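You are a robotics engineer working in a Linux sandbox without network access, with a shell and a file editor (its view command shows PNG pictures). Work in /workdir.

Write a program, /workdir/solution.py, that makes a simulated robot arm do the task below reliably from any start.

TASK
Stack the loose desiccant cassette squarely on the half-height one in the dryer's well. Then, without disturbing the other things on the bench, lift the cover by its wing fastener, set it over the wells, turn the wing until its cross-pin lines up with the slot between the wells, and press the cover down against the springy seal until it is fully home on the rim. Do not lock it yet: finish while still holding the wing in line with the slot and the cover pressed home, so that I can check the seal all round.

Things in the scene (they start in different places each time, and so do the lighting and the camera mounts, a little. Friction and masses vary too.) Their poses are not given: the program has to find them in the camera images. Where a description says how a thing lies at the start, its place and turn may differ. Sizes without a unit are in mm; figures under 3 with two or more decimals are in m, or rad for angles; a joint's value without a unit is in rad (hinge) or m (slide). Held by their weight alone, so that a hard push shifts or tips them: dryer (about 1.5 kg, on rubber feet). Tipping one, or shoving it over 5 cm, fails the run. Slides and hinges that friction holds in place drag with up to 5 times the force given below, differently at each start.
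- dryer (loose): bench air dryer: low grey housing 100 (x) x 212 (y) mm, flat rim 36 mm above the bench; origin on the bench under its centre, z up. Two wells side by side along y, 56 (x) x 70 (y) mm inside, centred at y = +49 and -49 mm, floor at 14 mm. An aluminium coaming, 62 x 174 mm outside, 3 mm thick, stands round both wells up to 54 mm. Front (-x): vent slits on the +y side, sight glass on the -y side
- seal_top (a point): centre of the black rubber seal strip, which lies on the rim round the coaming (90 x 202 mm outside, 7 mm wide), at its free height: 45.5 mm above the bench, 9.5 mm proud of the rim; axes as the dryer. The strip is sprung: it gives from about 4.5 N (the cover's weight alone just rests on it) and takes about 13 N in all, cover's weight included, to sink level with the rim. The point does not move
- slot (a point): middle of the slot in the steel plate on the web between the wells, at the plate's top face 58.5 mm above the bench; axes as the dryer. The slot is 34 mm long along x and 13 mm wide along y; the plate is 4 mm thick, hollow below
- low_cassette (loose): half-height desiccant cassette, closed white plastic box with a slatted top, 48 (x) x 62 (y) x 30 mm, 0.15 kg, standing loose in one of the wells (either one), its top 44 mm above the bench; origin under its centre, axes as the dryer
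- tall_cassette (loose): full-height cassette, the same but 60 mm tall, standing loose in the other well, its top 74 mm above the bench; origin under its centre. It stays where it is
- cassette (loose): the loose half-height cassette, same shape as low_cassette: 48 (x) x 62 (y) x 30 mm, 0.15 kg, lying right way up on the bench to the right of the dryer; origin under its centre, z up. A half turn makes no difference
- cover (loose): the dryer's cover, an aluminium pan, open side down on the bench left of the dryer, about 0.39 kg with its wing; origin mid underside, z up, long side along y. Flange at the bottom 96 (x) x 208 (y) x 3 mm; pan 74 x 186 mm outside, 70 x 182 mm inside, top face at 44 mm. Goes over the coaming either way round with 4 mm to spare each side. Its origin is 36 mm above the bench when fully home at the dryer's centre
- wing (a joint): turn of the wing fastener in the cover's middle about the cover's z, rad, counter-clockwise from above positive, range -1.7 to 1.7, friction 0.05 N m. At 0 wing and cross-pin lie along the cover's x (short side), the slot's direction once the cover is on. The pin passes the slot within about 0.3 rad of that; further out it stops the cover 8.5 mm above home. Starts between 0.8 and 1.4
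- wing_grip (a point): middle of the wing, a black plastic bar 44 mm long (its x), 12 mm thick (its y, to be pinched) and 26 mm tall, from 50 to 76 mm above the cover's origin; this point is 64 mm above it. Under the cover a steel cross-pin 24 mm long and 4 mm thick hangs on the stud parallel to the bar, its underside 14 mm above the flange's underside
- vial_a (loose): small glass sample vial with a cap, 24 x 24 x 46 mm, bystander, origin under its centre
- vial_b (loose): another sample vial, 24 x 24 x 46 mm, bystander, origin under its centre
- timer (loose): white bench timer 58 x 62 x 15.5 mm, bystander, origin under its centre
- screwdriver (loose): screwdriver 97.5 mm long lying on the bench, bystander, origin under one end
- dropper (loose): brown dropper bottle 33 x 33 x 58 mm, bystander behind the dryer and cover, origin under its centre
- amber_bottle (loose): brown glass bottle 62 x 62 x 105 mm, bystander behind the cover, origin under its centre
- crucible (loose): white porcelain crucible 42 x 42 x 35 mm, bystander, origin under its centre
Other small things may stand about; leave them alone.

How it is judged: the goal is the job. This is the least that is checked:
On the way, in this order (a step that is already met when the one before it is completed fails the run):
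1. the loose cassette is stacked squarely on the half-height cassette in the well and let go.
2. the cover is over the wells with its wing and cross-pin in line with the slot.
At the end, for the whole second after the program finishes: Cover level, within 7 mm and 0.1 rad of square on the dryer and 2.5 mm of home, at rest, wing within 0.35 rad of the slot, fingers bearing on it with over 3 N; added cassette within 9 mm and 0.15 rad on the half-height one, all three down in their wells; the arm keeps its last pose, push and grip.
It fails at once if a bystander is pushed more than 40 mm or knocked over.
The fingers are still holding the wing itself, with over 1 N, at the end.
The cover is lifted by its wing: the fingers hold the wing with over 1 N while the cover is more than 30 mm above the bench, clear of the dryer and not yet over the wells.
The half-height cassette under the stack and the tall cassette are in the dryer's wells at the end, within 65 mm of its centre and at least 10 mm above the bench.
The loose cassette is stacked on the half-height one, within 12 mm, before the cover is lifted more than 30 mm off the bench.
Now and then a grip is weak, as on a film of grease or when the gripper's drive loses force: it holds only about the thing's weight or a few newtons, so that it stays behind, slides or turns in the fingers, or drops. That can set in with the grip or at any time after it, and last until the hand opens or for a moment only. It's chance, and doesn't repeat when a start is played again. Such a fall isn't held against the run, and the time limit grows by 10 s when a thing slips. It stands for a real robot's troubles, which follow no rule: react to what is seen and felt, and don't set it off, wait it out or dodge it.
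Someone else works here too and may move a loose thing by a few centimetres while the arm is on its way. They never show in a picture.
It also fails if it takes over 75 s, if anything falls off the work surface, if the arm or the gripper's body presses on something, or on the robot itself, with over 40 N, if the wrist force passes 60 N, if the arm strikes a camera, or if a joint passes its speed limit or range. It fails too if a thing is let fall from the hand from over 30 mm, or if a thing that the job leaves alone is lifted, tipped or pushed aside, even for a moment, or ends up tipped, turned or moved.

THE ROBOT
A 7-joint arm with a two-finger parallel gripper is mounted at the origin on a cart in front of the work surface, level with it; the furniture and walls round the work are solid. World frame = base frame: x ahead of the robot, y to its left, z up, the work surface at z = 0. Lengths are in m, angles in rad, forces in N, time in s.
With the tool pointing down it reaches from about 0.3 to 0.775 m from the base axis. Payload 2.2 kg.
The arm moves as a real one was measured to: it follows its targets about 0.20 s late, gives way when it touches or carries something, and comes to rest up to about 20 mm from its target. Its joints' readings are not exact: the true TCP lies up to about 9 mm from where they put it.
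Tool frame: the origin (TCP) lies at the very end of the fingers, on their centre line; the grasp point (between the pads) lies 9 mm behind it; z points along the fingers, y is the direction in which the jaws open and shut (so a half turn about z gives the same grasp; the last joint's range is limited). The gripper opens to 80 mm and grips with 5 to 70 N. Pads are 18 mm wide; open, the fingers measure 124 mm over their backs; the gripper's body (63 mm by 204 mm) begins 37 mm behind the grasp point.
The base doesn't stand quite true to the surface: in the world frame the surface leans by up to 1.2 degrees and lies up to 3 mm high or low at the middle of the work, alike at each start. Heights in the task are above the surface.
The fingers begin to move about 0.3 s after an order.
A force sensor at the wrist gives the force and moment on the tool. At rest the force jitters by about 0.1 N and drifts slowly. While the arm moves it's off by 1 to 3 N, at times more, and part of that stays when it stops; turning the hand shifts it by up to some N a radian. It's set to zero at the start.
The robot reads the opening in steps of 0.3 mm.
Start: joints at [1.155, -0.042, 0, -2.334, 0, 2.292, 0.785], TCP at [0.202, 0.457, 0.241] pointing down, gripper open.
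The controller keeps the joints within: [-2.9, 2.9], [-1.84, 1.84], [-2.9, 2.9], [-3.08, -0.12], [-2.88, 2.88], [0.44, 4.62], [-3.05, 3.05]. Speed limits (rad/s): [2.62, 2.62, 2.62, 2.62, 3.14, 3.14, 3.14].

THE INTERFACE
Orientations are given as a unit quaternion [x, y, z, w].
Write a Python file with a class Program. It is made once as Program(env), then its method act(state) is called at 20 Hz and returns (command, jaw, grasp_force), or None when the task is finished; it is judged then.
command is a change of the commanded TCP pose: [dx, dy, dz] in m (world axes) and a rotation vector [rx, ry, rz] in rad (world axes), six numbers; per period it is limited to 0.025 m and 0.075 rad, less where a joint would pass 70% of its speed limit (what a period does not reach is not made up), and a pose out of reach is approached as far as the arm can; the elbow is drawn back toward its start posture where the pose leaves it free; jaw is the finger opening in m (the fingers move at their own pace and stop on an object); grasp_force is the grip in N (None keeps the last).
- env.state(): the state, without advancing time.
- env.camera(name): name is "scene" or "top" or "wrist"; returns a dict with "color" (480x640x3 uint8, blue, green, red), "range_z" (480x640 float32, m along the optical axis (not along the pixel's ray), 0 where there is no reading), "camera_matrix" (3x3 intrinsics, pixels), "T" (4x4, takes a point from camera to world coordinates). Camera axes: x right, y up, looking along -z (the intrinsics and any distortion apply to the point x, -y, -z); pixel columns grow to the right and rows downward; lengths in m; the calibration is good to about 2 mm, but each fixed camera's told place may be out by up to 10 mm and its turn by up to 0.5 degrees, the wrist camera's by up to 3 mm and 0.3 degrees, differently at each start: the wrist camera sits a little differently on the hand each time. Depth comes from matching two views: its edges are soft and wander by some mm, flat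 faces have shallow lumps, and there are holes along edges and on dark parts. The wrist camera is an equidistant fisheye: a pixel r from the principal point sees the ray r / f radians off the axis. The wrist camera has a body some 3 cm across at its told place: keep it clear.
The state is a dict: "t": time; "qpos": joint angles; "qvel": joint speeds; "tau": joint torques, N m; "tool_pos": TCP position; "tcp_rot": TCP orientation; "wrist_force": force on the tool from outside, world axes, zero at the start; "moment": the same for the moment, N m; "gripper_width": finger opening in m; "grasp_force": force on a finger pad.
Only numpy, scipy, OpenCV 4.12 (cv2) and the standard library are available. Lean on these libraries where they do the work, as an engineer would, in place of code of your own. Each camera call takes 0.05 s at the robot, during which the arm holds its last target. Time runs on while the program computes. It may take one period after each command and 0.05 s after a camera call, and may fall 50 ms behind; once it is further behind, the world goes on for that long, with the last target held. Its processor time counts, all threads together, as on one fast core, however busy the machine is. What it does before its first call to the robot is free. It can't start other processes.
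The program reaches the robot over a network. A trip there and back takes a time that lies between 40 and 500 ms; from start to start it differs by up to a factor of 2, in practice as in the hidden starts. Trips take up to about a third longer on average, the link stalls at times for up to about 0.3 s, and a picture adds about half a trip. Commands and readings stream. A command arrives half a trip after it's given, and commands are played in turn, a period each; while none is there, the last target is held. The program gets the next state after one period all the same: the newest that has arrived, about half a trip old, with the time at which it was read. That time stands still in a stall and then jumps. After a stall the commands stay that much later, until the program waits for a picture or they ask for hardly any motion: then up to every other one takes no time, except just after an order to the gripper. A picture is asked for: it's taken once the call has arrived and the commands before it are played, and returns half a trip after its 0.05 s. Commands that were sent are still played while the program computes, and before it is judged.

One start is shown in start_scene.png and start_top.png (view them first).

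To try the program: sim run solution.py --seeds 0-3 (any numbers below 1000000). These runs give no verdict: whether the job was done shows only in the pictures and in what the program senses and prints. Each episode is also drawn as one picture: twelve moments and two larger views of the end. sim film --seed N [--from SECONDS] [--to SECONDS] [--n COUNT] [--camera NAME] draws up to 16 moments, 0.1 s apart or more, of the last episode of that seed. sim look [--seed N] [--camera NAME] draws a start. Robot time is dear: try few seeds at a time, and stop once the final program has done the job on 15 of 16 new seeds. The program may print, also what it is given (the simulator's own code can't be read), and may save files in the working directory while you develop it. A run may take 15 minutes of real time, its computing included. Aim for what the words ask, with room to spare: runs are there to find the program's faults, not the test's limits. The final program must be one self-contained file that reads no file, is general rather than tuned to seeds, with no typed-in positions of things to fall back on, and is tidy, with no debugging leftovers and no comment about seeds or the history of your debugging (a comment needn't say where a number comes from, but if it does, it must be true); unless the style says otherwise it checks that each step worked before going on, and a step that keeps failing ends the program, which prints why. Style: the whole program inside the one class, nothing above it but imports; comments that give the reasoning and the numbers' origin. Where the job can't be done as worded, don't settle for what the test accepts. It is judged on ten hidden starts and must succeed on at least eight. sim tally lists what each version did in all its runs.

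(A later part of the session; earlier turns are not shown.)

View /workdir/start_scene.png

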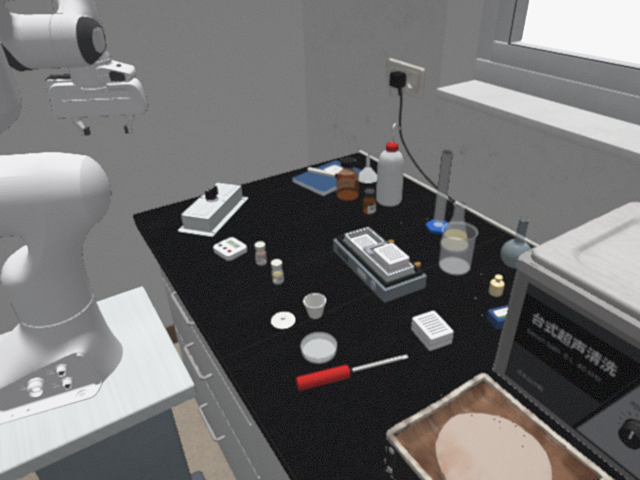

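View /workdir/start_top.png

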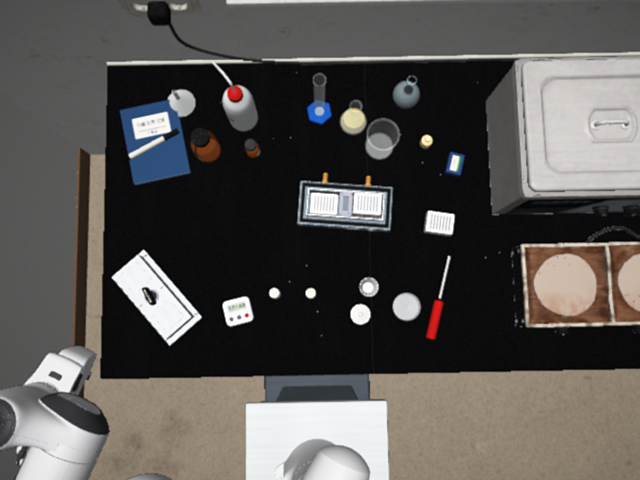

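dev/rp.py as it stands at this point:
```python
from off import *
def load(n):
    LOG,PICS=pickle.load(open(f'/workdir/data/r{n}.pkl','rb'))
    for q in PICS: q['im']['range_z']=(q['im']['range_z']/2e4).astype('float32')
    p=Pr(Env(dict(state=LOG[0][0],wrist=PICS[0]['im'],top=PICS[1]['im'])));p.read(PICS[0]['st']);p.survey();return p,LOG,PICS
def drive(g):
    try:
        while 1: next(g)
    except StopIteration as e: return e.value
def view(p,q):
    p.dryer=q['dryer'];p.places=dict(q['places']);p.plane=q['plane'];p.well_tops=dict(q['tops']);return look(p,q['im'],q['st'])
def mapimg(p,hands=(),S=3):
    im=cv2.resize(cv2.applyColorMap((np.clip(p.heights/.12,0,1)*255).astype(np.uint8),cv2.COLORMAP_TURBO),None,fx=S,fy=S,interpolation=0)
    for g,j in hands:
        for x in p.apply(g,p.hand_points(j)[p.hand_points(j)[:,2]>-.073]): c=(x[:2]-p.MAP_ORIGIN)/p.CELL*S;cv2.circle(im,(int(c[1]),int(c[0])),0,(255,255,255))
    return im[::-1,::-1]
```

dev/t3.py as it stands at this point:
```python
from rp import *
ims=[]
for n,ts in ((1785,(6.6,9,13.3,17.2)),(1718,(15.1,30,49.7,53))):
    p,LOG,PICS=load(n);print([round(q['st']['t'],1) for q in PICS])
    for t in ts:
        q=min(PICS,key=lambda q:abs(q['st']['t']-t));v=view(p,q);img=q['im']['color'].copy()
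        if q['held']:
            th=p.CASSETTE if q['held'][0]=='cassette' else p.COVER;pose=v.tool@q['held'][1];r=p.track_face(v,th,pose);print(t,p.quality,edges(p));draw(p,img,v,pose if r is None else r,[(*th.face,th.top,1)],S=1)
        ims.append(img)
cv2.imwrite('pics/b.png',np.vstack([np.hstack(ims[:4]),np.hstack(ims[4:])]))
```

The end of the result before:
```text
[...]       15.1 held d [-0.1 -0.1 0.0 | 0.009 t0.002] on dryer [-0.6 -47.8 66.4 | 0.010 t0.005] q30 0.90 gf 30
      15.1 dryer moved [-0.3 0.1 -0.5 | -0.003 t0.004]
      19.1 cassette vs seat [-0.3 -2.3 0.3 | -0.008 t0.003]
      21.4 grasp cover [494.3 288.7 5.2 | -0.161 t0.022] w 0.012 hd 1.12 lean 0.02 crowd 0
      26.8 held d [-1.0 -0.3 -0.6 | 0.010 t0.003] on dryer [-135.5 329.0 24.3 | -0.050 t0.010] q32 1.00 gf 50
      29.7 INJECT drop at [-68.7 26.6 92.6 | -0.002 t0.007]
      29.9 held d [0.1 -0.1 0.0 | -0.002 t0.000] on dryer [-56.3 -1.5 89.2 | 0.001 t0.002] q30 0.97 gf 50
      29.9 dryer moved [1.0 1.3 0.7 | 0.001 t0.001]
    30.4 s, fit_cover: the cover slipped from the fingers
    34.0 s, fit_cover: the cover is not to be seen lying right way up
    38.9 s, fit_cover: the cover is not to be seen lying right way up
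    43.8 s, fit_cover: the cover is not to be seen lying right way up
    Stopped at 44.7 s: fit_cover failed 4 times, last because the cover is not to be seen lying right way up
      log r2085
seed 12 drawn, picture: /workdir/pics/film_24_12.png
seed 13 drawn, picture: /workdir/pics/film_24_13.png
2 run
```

```bash
cd /workdir; cat > dev/t3.py <<'E'
from rp import *
ims=[]
for n,ts in ((2084,(14.4,17.8,30,31)),(2085,(15.1,19.1,32,33))):
    p,LOG,PICS=load(n);print([round(q['st']['t'],1) for q in PICS]);p.low_side=-1
    for t in ts:
        q=min(PICS,key=lambda q:abs(q['st']['t']-t));v=view(p,q);img=q['im']['color'].copy()
        if q['held']:
            th=p.CASSETTE;pose=v.tool@q['held'][1];r=p.track_face(v,th,pose);print(t,p.quality,edges(p));draw(p,img,v,r,[(*th.face,th.top,1)],S=1);p.measure_dryer(v);draw(p,img,v,p.dryer,p.DRYER_EDGES,(0,255,0),1)
        elif t<25:
            th=p.CASSETTE;r=p.find_face(v,th);print(t,p.quality,edges(p),xyz(np.linalg.inv(p.seat(0))@r));draw(p,img,v,r,[(*th.face,th.top,1)],S=1);p.measure_dryer(v);draw(p,img,v,p.dryer,p.DRYER_EDGES,(0,255,0),1);print('  fresh dryer',xyz(np.linalg.inv(p.seat(0))@r))
        else: print([(len(x),pl.round(2).tolist(),np.round(cv2.minAreaRect(x[:,:2]*1000)[1]).tolist()) for pl,x in p.faces(v)])
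        ims.append(img)
cv2.imwrite('pics/b.png',np.vstack([np.hstack(ims[:4]),np.hstack(ims[4:])]))
E
python3 dev/t3.py
```

View /workdir/pics/b.png

View /workdir/pics/film_24_12.png

```text
[0.0, 0.0, 3.8, 6.8, 8.1, 11.8, 14.4, 17.8, 19.8, 21.1, 25.1, 27.9, 29.4, 30.7, 32.0, 34.4, 35.9, 37.2, 39.7, 41.0, 42.3]
14.4 (np.float64(24.84435889324768), np.float64(0.925)) 24.0x-:19/20:-0.6 24.0x+:19/20:-0.9 31.0y-:20/20:-1.2 31.0y+:20/20:-1.1
17.8 (np.float64(32.78232966782565), np.float64(1.0)) 24.0x-:27/27:-0.4 24.0x+:27/27:-0.4 31.0y-:20/20:-1.0 31.0y+:20/20:-1.1 [  -1.1   -3.5    0.4 3141.4]
  fresh dryer [   -0.6    -2.8     0.3 -3140.2]
[(814, [-0.01, -0.02, 0.03], [52.0, 57.0]), (2129, [-0.0, -0.02, 0.08], [59.0, 45.0]), (1318, [-0.01, -0.03, 0.09], [55.0, 45.0]), (696, [-0.01, -0.03, 0.01], [165.0, 82.0]), (428, [-0.01, -0.03, -0.8], [904.0, 349.0])]
[(539, [-0.01, -0.04, 0.03], [52.0, 55.0]), (929, [-0.01, -0.02, 0.09], [55.0, 44.0]), (1912, [0.0, -0.03, 0.01], [320.0, 160.0]), (710, [-0.0, -0.02, 0.09], [54.0, 43.0]), (974, [-0.0, -0.03, -0.79], [1283.0, 549.0])]
[0.0, 0.0, 3.8, 5.9, 8.6, 12.3, 15.1, 19.1, 21.4, 22.8, 26.8, 29.9, 31.4, 32.8, 34.0, 36.3, 37.7, 38.9, 41.2, 42.6, 43.8]
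15.1 (np.float64(30.47277646879023), np.float64(0.926829268292683)) 24.0x-:19/20:-0.9 24.0x+:19/21:-0.9 31.0y-:20/20:-1.1 31.0y+:20/20:-1.1
19.1 (np.float64(35.17386641103276), np.float64(1.0)) 24.0x-:27/27:-0.4 24.0x+:27/27:-0.6 31.0y-:20/20:-0.7 31.0y+:20/20:-0.7 [  -0.3   -2.3    0.3 3135.2]
  fresh dryer [  -0.3   -1.6    0.1 3131.9]
[(615, [-0.01, -0.02, 0.03], [53.0, 56.0]), (2090, [0.01, -0.02, 0.08], [57.0, 45.0]), (2694, [0.26, -0.05, -0.11], [178.0, 42.0]), (2264, [0.28, -0.05, -0.05], [177.0, 28.0]), (1348, [0.0, -0.02, 0.08], [57.0, 44.0]), (544, [0.01, -0.02, 0.01], [165.0, 76.0]), (312, [0.0, -0.03, -0.8], [711.0, 344.0])]
[(472, [-0.01, -0.02, 0.03], [51.0, 56.0]), (873, [0.0, -0.03, 0.08], [55.0, 41.0]), (1221, [0.27, -0.05, -0.12], [176.0, 33.0]), (1352, [0.29, -0.05, -0.05], [177.0, 28.0]), (721, [-0.0, -0.03, 0.09], [55.0, 42.0]), (1543, [0.0, -0.03, 0.01], [295.0, 151.0]), (876, [0.0, -0.03, -0.79], [1261.0, 526.0])]
```

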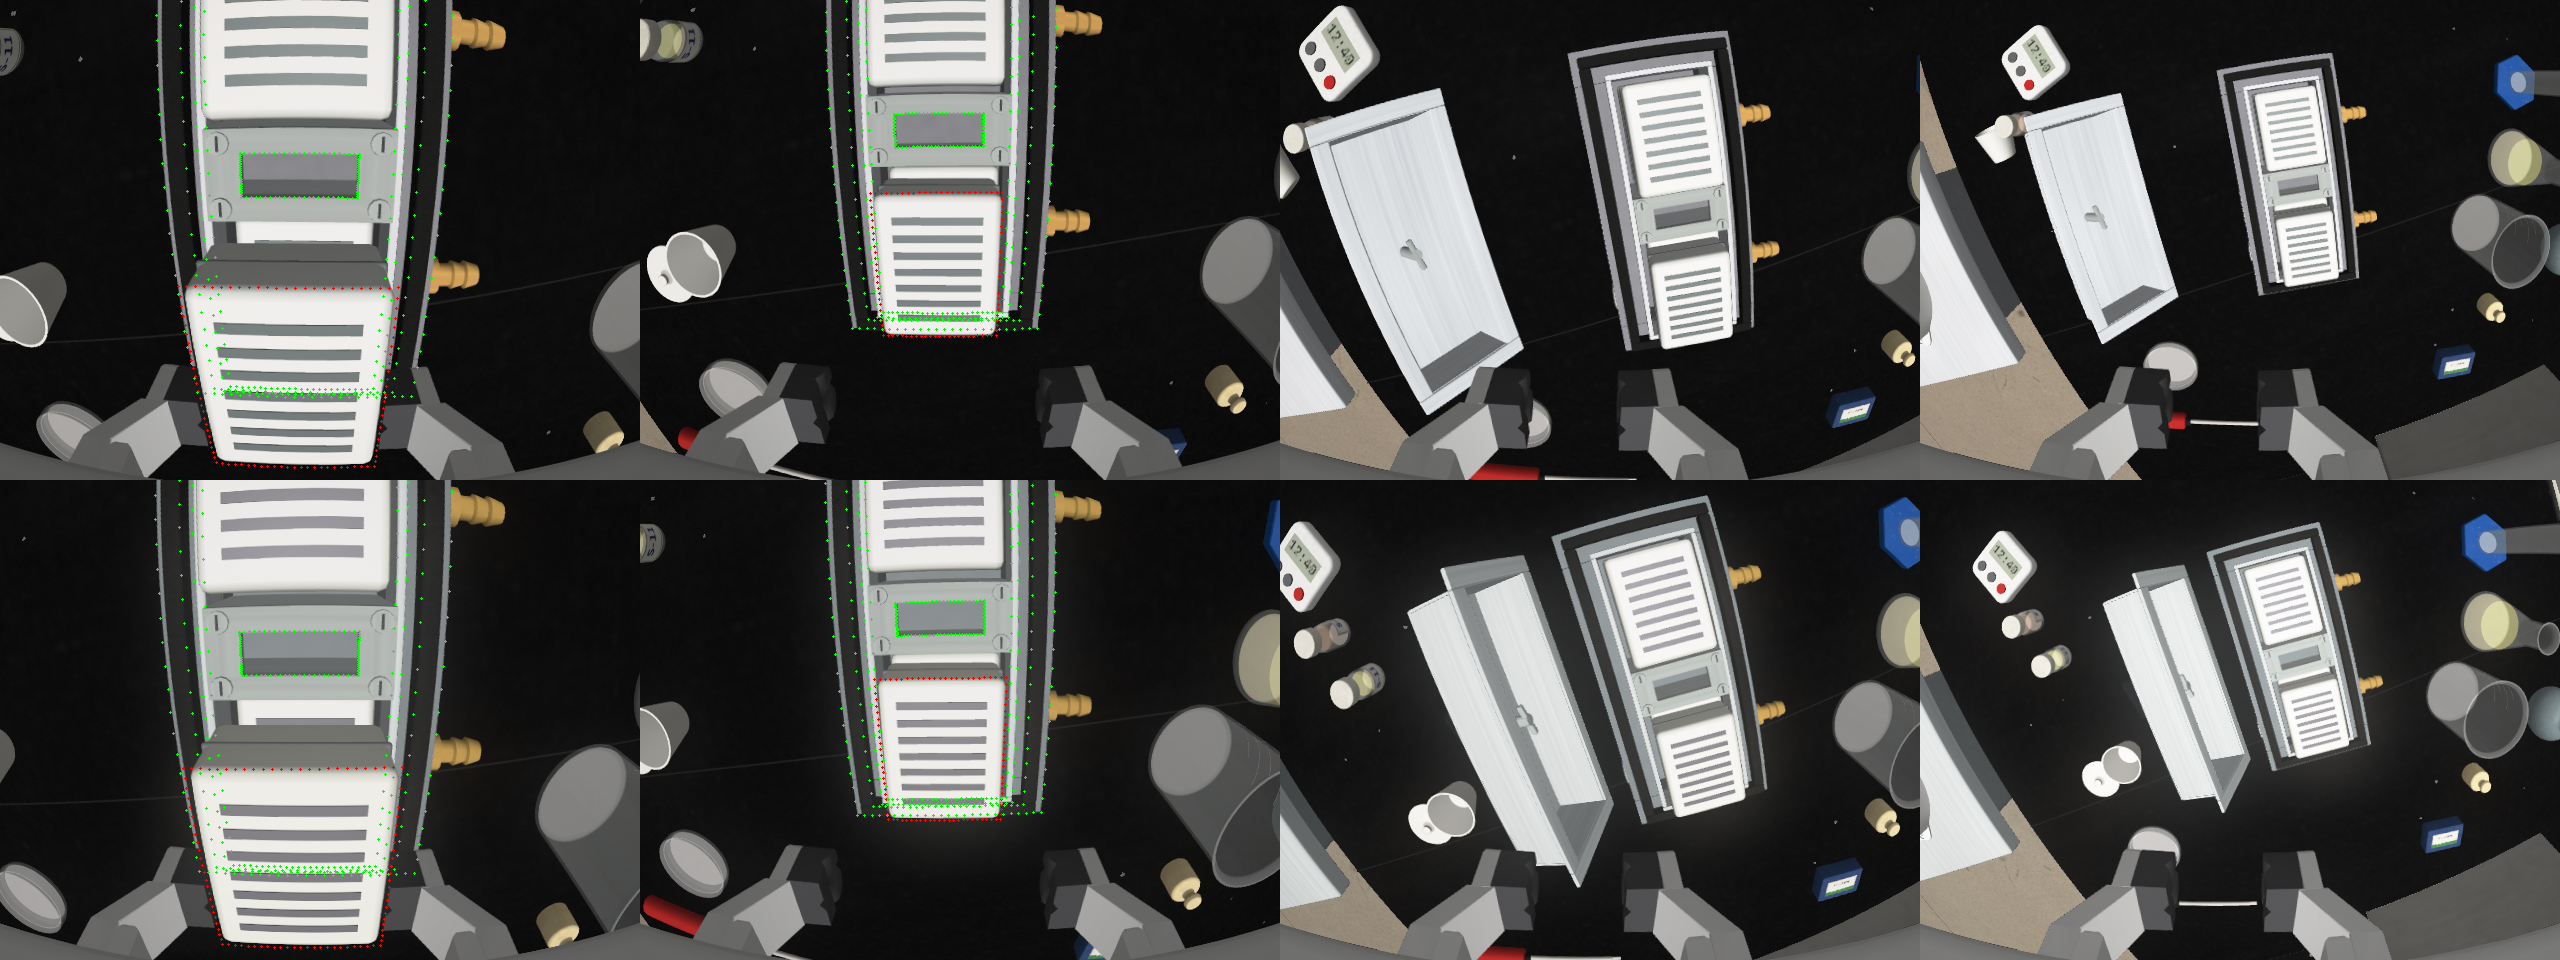

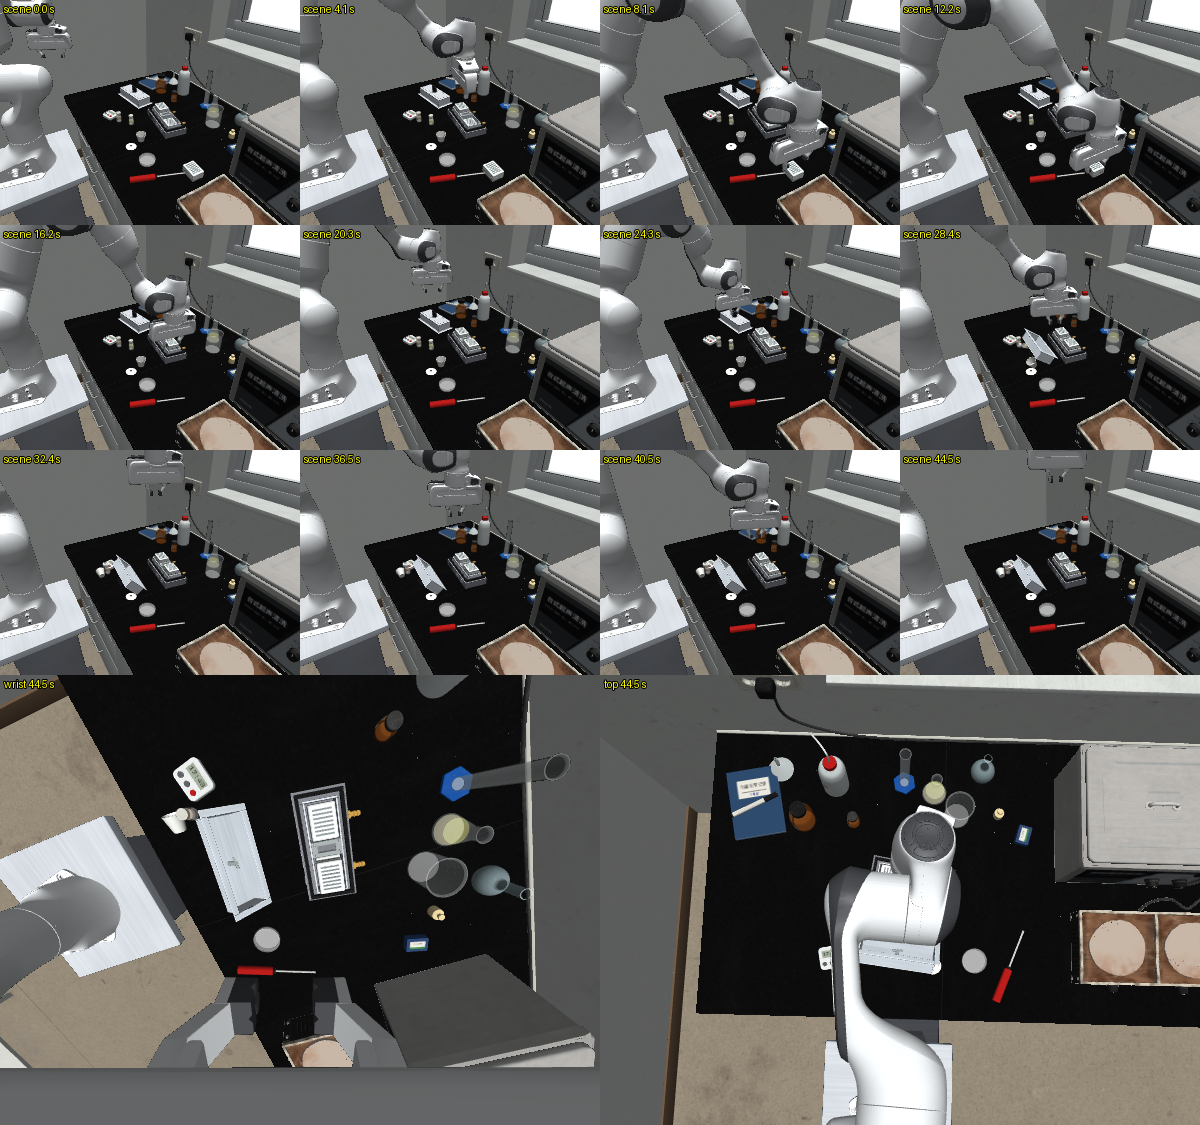

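```bash
cd /workdir; cat > dev/t6.py <<'E'
from rp import *
for n,a,b in ((2084,14.3,17.3),(2050,24.4,28)):
  p,LOG,PICS=load(n)
  for l in [l for l in LOG if a<l[0]['t']<b][::3]:
    p.read(l[0]);print('%.2f'%l[0]['t'],l[1][:3,3]*1e3,p.error(p.tool,l[1])*1e3,l[5]*1e3,l[0]['wrist_force'],round(l[0]['gripper_width']*1e3),l[0]['qpos'][2].round(2))
E
python3 dev/t6.py
```

```text
14.31 [ 551.2 -100.3   91.9] [-3.4  2.6  5.4 -2.9  3.4 -0.2] [ 0.  -0.7  0.1 -3.6 -3.5 -1.7] [-0.8  0.9 -1.5] 48 0.02
14.88 [ 550.8 -100.5   87.2] [ 0.1  1.8  4.2 -0.5  3.2  2.6] [ 0.  -0.7  0.1 -3.6 -3.5 -1.7] [-0.4 -0.  -1.5] 48 0.02
15.03 [ 550.6 -100.7   84.6] [0.5 1.8 6.9 0.4 2.9 5.9] [-0.  -0.7  0.1 -3.6 -3.6 -1.9] [-0.4 -0.2 -1.6] 48 0.02
15.18 [ 550.6 -100.7   84.6] [0.6 1.7 5.9 0.4 2.1 5.7] [-0.1 -0.9  0.1 -3.7 -3.9 -2.6] [-1.   0.4 -1.7] 48 0.02
15.34 [ 550.6 -100.7   84.6] [ 0.1  0.3  1.7 -0.   2.1  3.6] [-0.1 -1.   0.1 -3.7 -4.1 -3.2] [-0.4  0.1 -2.2] 48 0.02
15.49 [ 550.6 -100.7   83.6] [-0.3 -0.6  0.5 -0.3  2.7  2.1] [-0.1 -1.   0.1 -3.7 -4.2 -3.3] [-0.3  0.4 -1.8] 48 0.02
15.64 [ 550.5 -100.8   79. ] [-0.3 -0.8  4.8 -0.5  2.5  1.6] [-0.1 -1.   0.1 -3.7 -4.2 -3.3] [-0.6  0.2 -1.6] 48 0.02
15.78 [ 550.5 -101.    73.3] [-0.3 -0.7 10.6 -0.6  2.5  1.5] [-0.1 -1.   0.1 -3.7 -4.2 -3.3] [-0.5  0.4 -1.6] 48 0.02
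15.93 [ 550.5 -101.1   68.7] [-0.2 -0.8 14.3 -0.7  1.6  1.2] [-0.1 -1.   0.1 -3.7 -4.2 -3.3] [-0.7  0.1 -1.3] 48 0.02
16.08 [ 550.5 -101.1   67.6] [-0.4 -1.1 10.8 -0.5  0.7  0.7] [-0.1 -1.   0.1 -3.7 -4.2 -3.3] [-0.4  0.3 -1. ] 48 0.01
16.23 [ 550.5 -101.1   67.6] [-1.2 -1.5  4.4 -0.1  1.4 -0. ] [-0.1 -1.   0.1 -3.7 -4.2 -3.3] [-0.3  0.1 -1.8] 48 0.01
16.38 [ 549.1 -102.7   70.2] [ 0.6 -0.3 -0.4 -0.7 -1.9 -0.2] [-0.1 -1.   0.1 -3.7 -4.2 -3.3] [-1.2  0.1  2. ] 48 0.01
16.53 [ 549.1 -102.7   70.2] [ 0.7 -0.3 -0.4 -1.3 -2.   0.1] [-0.1 -1.   0.1 -3.7 -4.2 -3.3] [-0.7  0.2 -0.4] 48 0.01
16.68 [ 549.1 -102.7   70.2] [ 0.7 -0.6 -0.4 -1.5 -2.  -0.3] [-0.1 -1.   0.1 -3.7 -4.2 -3.3] [-0.2  0.3 -0.1] 48 0.01
16.82 [ 549.1 -102.7   70.2] [ 0.6 -1.1 -0.3 -1.9 -1.9 -1. ] [-0.1 -1.   0.1 -3.7 -4.2 -3.3] [-0.5  0.1  0.6] 52 0.01
16.99 [ 549.1 -102.7   74.6] [ 0.5 -1.7 -4.8 -2.3 -1.8 -1.9] [-0.2 -0.9  0.1 -3.5 -4.1 -3.1] [-0.5  0.   0.2] 61 0.01
17.13 [ 549.1 -102.7   92.7] [  0.5  -1.8 -22.9  -2.4  -1.8  -2.1] [-0.2 -0.7  0.1 -3.2 -3.9 -2.9] [-0.5  0.1  0.1] 62 0.01
17.28 [ 549.1 -102.7  114.6] [  0.3  -1.8 -44.   -2.4  -1.2  -2.1] [-0.2 -0.7  0.1 -3.2 -3.9 -2.9] [-0.3 -0.3 -0.7] 62 0.01
24.45 [609.5 -68.7  91.7] [-0.8  1.2 14.1 -0.4  5.4  0.3] [-0.2 -0.8  0.1 -4.2 -3.1  2. ] [-0.5  0.8 -0.1] 62 0.05
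25.02 [610.9 -69.   87.3] [-2.3 -0.2  3.2  1.8  7.2 -0.3] [ 0.  -0.8  0.1 -4.3 -3.9  2. ] [-0.1 -0.  -1.4] 62 0.04
25.18 [611.2 -69.   86.5] [-2.5 -0.2  4.   1.9  7.9  0.1] [ 0.3 -0.8  0.1 -4.6 -4.8  2. ] [-0.  -0.4 -1.5] 62 0.04
25.32 [611.2 -69.   86.5] [-1.9 -0.5  3.9  1.6  5.  -0.2] [ 0.6 -0.8  0.1 -4.8 -5.6  2. ] [-0.4 -0.3 -0.9] 62 0.04
25.48 [611.2 -69.   86.5] [-1.3 -1.2  2.1  0.4  1.8 -0.7] [ 0.8 -0.6  0.1 -4.9 -5.9  2.1] [-0.4 -0.2 -1.3] 62 0.04
25.62 [611.2 -69.   86.5] [-0.9 -1.4  0.8 -1.1  1.1 -0.3] [ 0.9 -0.5  0.1 -4.8 -6.   2.1] [-0.1  0.3 -1.1] 62 0.04
25.78 [611.2 -69.   86.5] [-0.5 -1.2  0.7 -2.6  0.5  0.6] [ 1.  -0.3  0.1 -4.6 -6.1  2.1] [-0.3  0.3 -0.5] 62 0.03
25.93 [611.2 -69.   86.5] [-0.2 -1.1  0.9 -3.5  0.1  1.2] [ 1.  -0.2 -0.  -4.2 -6.2  2. ] [-0.1 -0.  -0.5] 62 0.03
26.08 [611.2 -69.1  84.2] [-0.2 -1.   3.2 -4.1  0.2  1.5] [ 1.  -0.2 -0.  -4.2 -6.2  2. ] [-0.1  0.1 -0.7] 62 0.03
26.23 [611.2 -69.3  79. ] [-0.2 -0.9  8.4 -4.7  0.3  1.6] [ 1.  -0.2 -0.  -4.2 -6.2  2. ] [-0.5 -0.2 -0.6] 62 0.03
26.38 [611.2 -69.4  73.4] [-0.3 -0.9 13.8 -5.3  0.7  1.6] [ 1.  -0.2 -0.  -4.2 -6.2  2. ] [-0.5 -0.5 -0.8] 62 0.03
26.53 [611.2 -69.5  69.8] [-0.3 -0.9 14.9 -5.9  0.2  1.8] [ 1.  -0.2 -0.  -4.2 -6.2  2. ] [ 0.1  0.  -0.6] 62 0.03
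26.68 [611.2 -69.5  69.5] [-0.4 -1.1  9.7 -6.3 -0.4  2. ] [ 1.  -0.2 -0.  -4.2 -6.2  2. ] [-0.5 -0.2 -1.2] 62 0.02
26.82 [611.2 -69.5  69.5] [-0.4 -1.3  4.1 -6.6  0.1  2. ] [ 1.  -0.2 -0.  -4.2 -6.2  2. ] [-0.   0.2 -1.1] 62 0.02
26.98 [611.1 -70.9  72.5] [ 0.6 -0.1  0.2  0.1 -1.1 -0.8] [ 1.  -0.2 -0.  -4.2 -6.2  2. ] [-0.2 -0.   0.6] 62 0.02
27.12 [611.1 -70.9  72.5] [ 0.7 -0.1  0.2  0.5 -1.4 -2. ] [ 1.  -0.2 -0.  -4.2 -6.2  2. ] [-0.9  0.1  0.4] 62 0.02
27.27 [611.1 -70.9  72.5] [ 0.7 -0.2  0.1 -1.9 -1.1 -1.3] [ 1.  -0.2 -0.  -4.2 -6.2  2. ] [0.  0.3 1.8] 62 0.02
27.43 [611.1 -70.9  72.5] [ 0.7 -0.2  0.2 -4.9 -0.8 -0.1] [ 1.  -0.2 -0.  -4.2 -6.2  2. ] [-0.1  0.3  0.2] 67 0.01
27.57 [611.1 -70.9  76.9] [ 0.6 -0.9 -4.3 -6.2 -0.6 -0.6] [ 1.  -0.1 -0.  -3.7 -6.1  2. ] [-0.5 -0.1 -0.3] 75 0.01
27.73 [611.1 -70.9  95. ] [  0.6  -1.2 -22.4  -6.5  -0.6  -1. ] [ 0.9  0.  -0.  -2.9 -6.   2.1] [-0.1 -0.3 -0.1] 76 0.01
27.88 [611.1 -70.9 116.9] [  0.7  -1.2 -44.   -6.4  -0.9  -1.1] [ 0.9  0.  -0.  -2.9 -6.   2.1] [-0.   0.2 -0.2] 76 0.01
```

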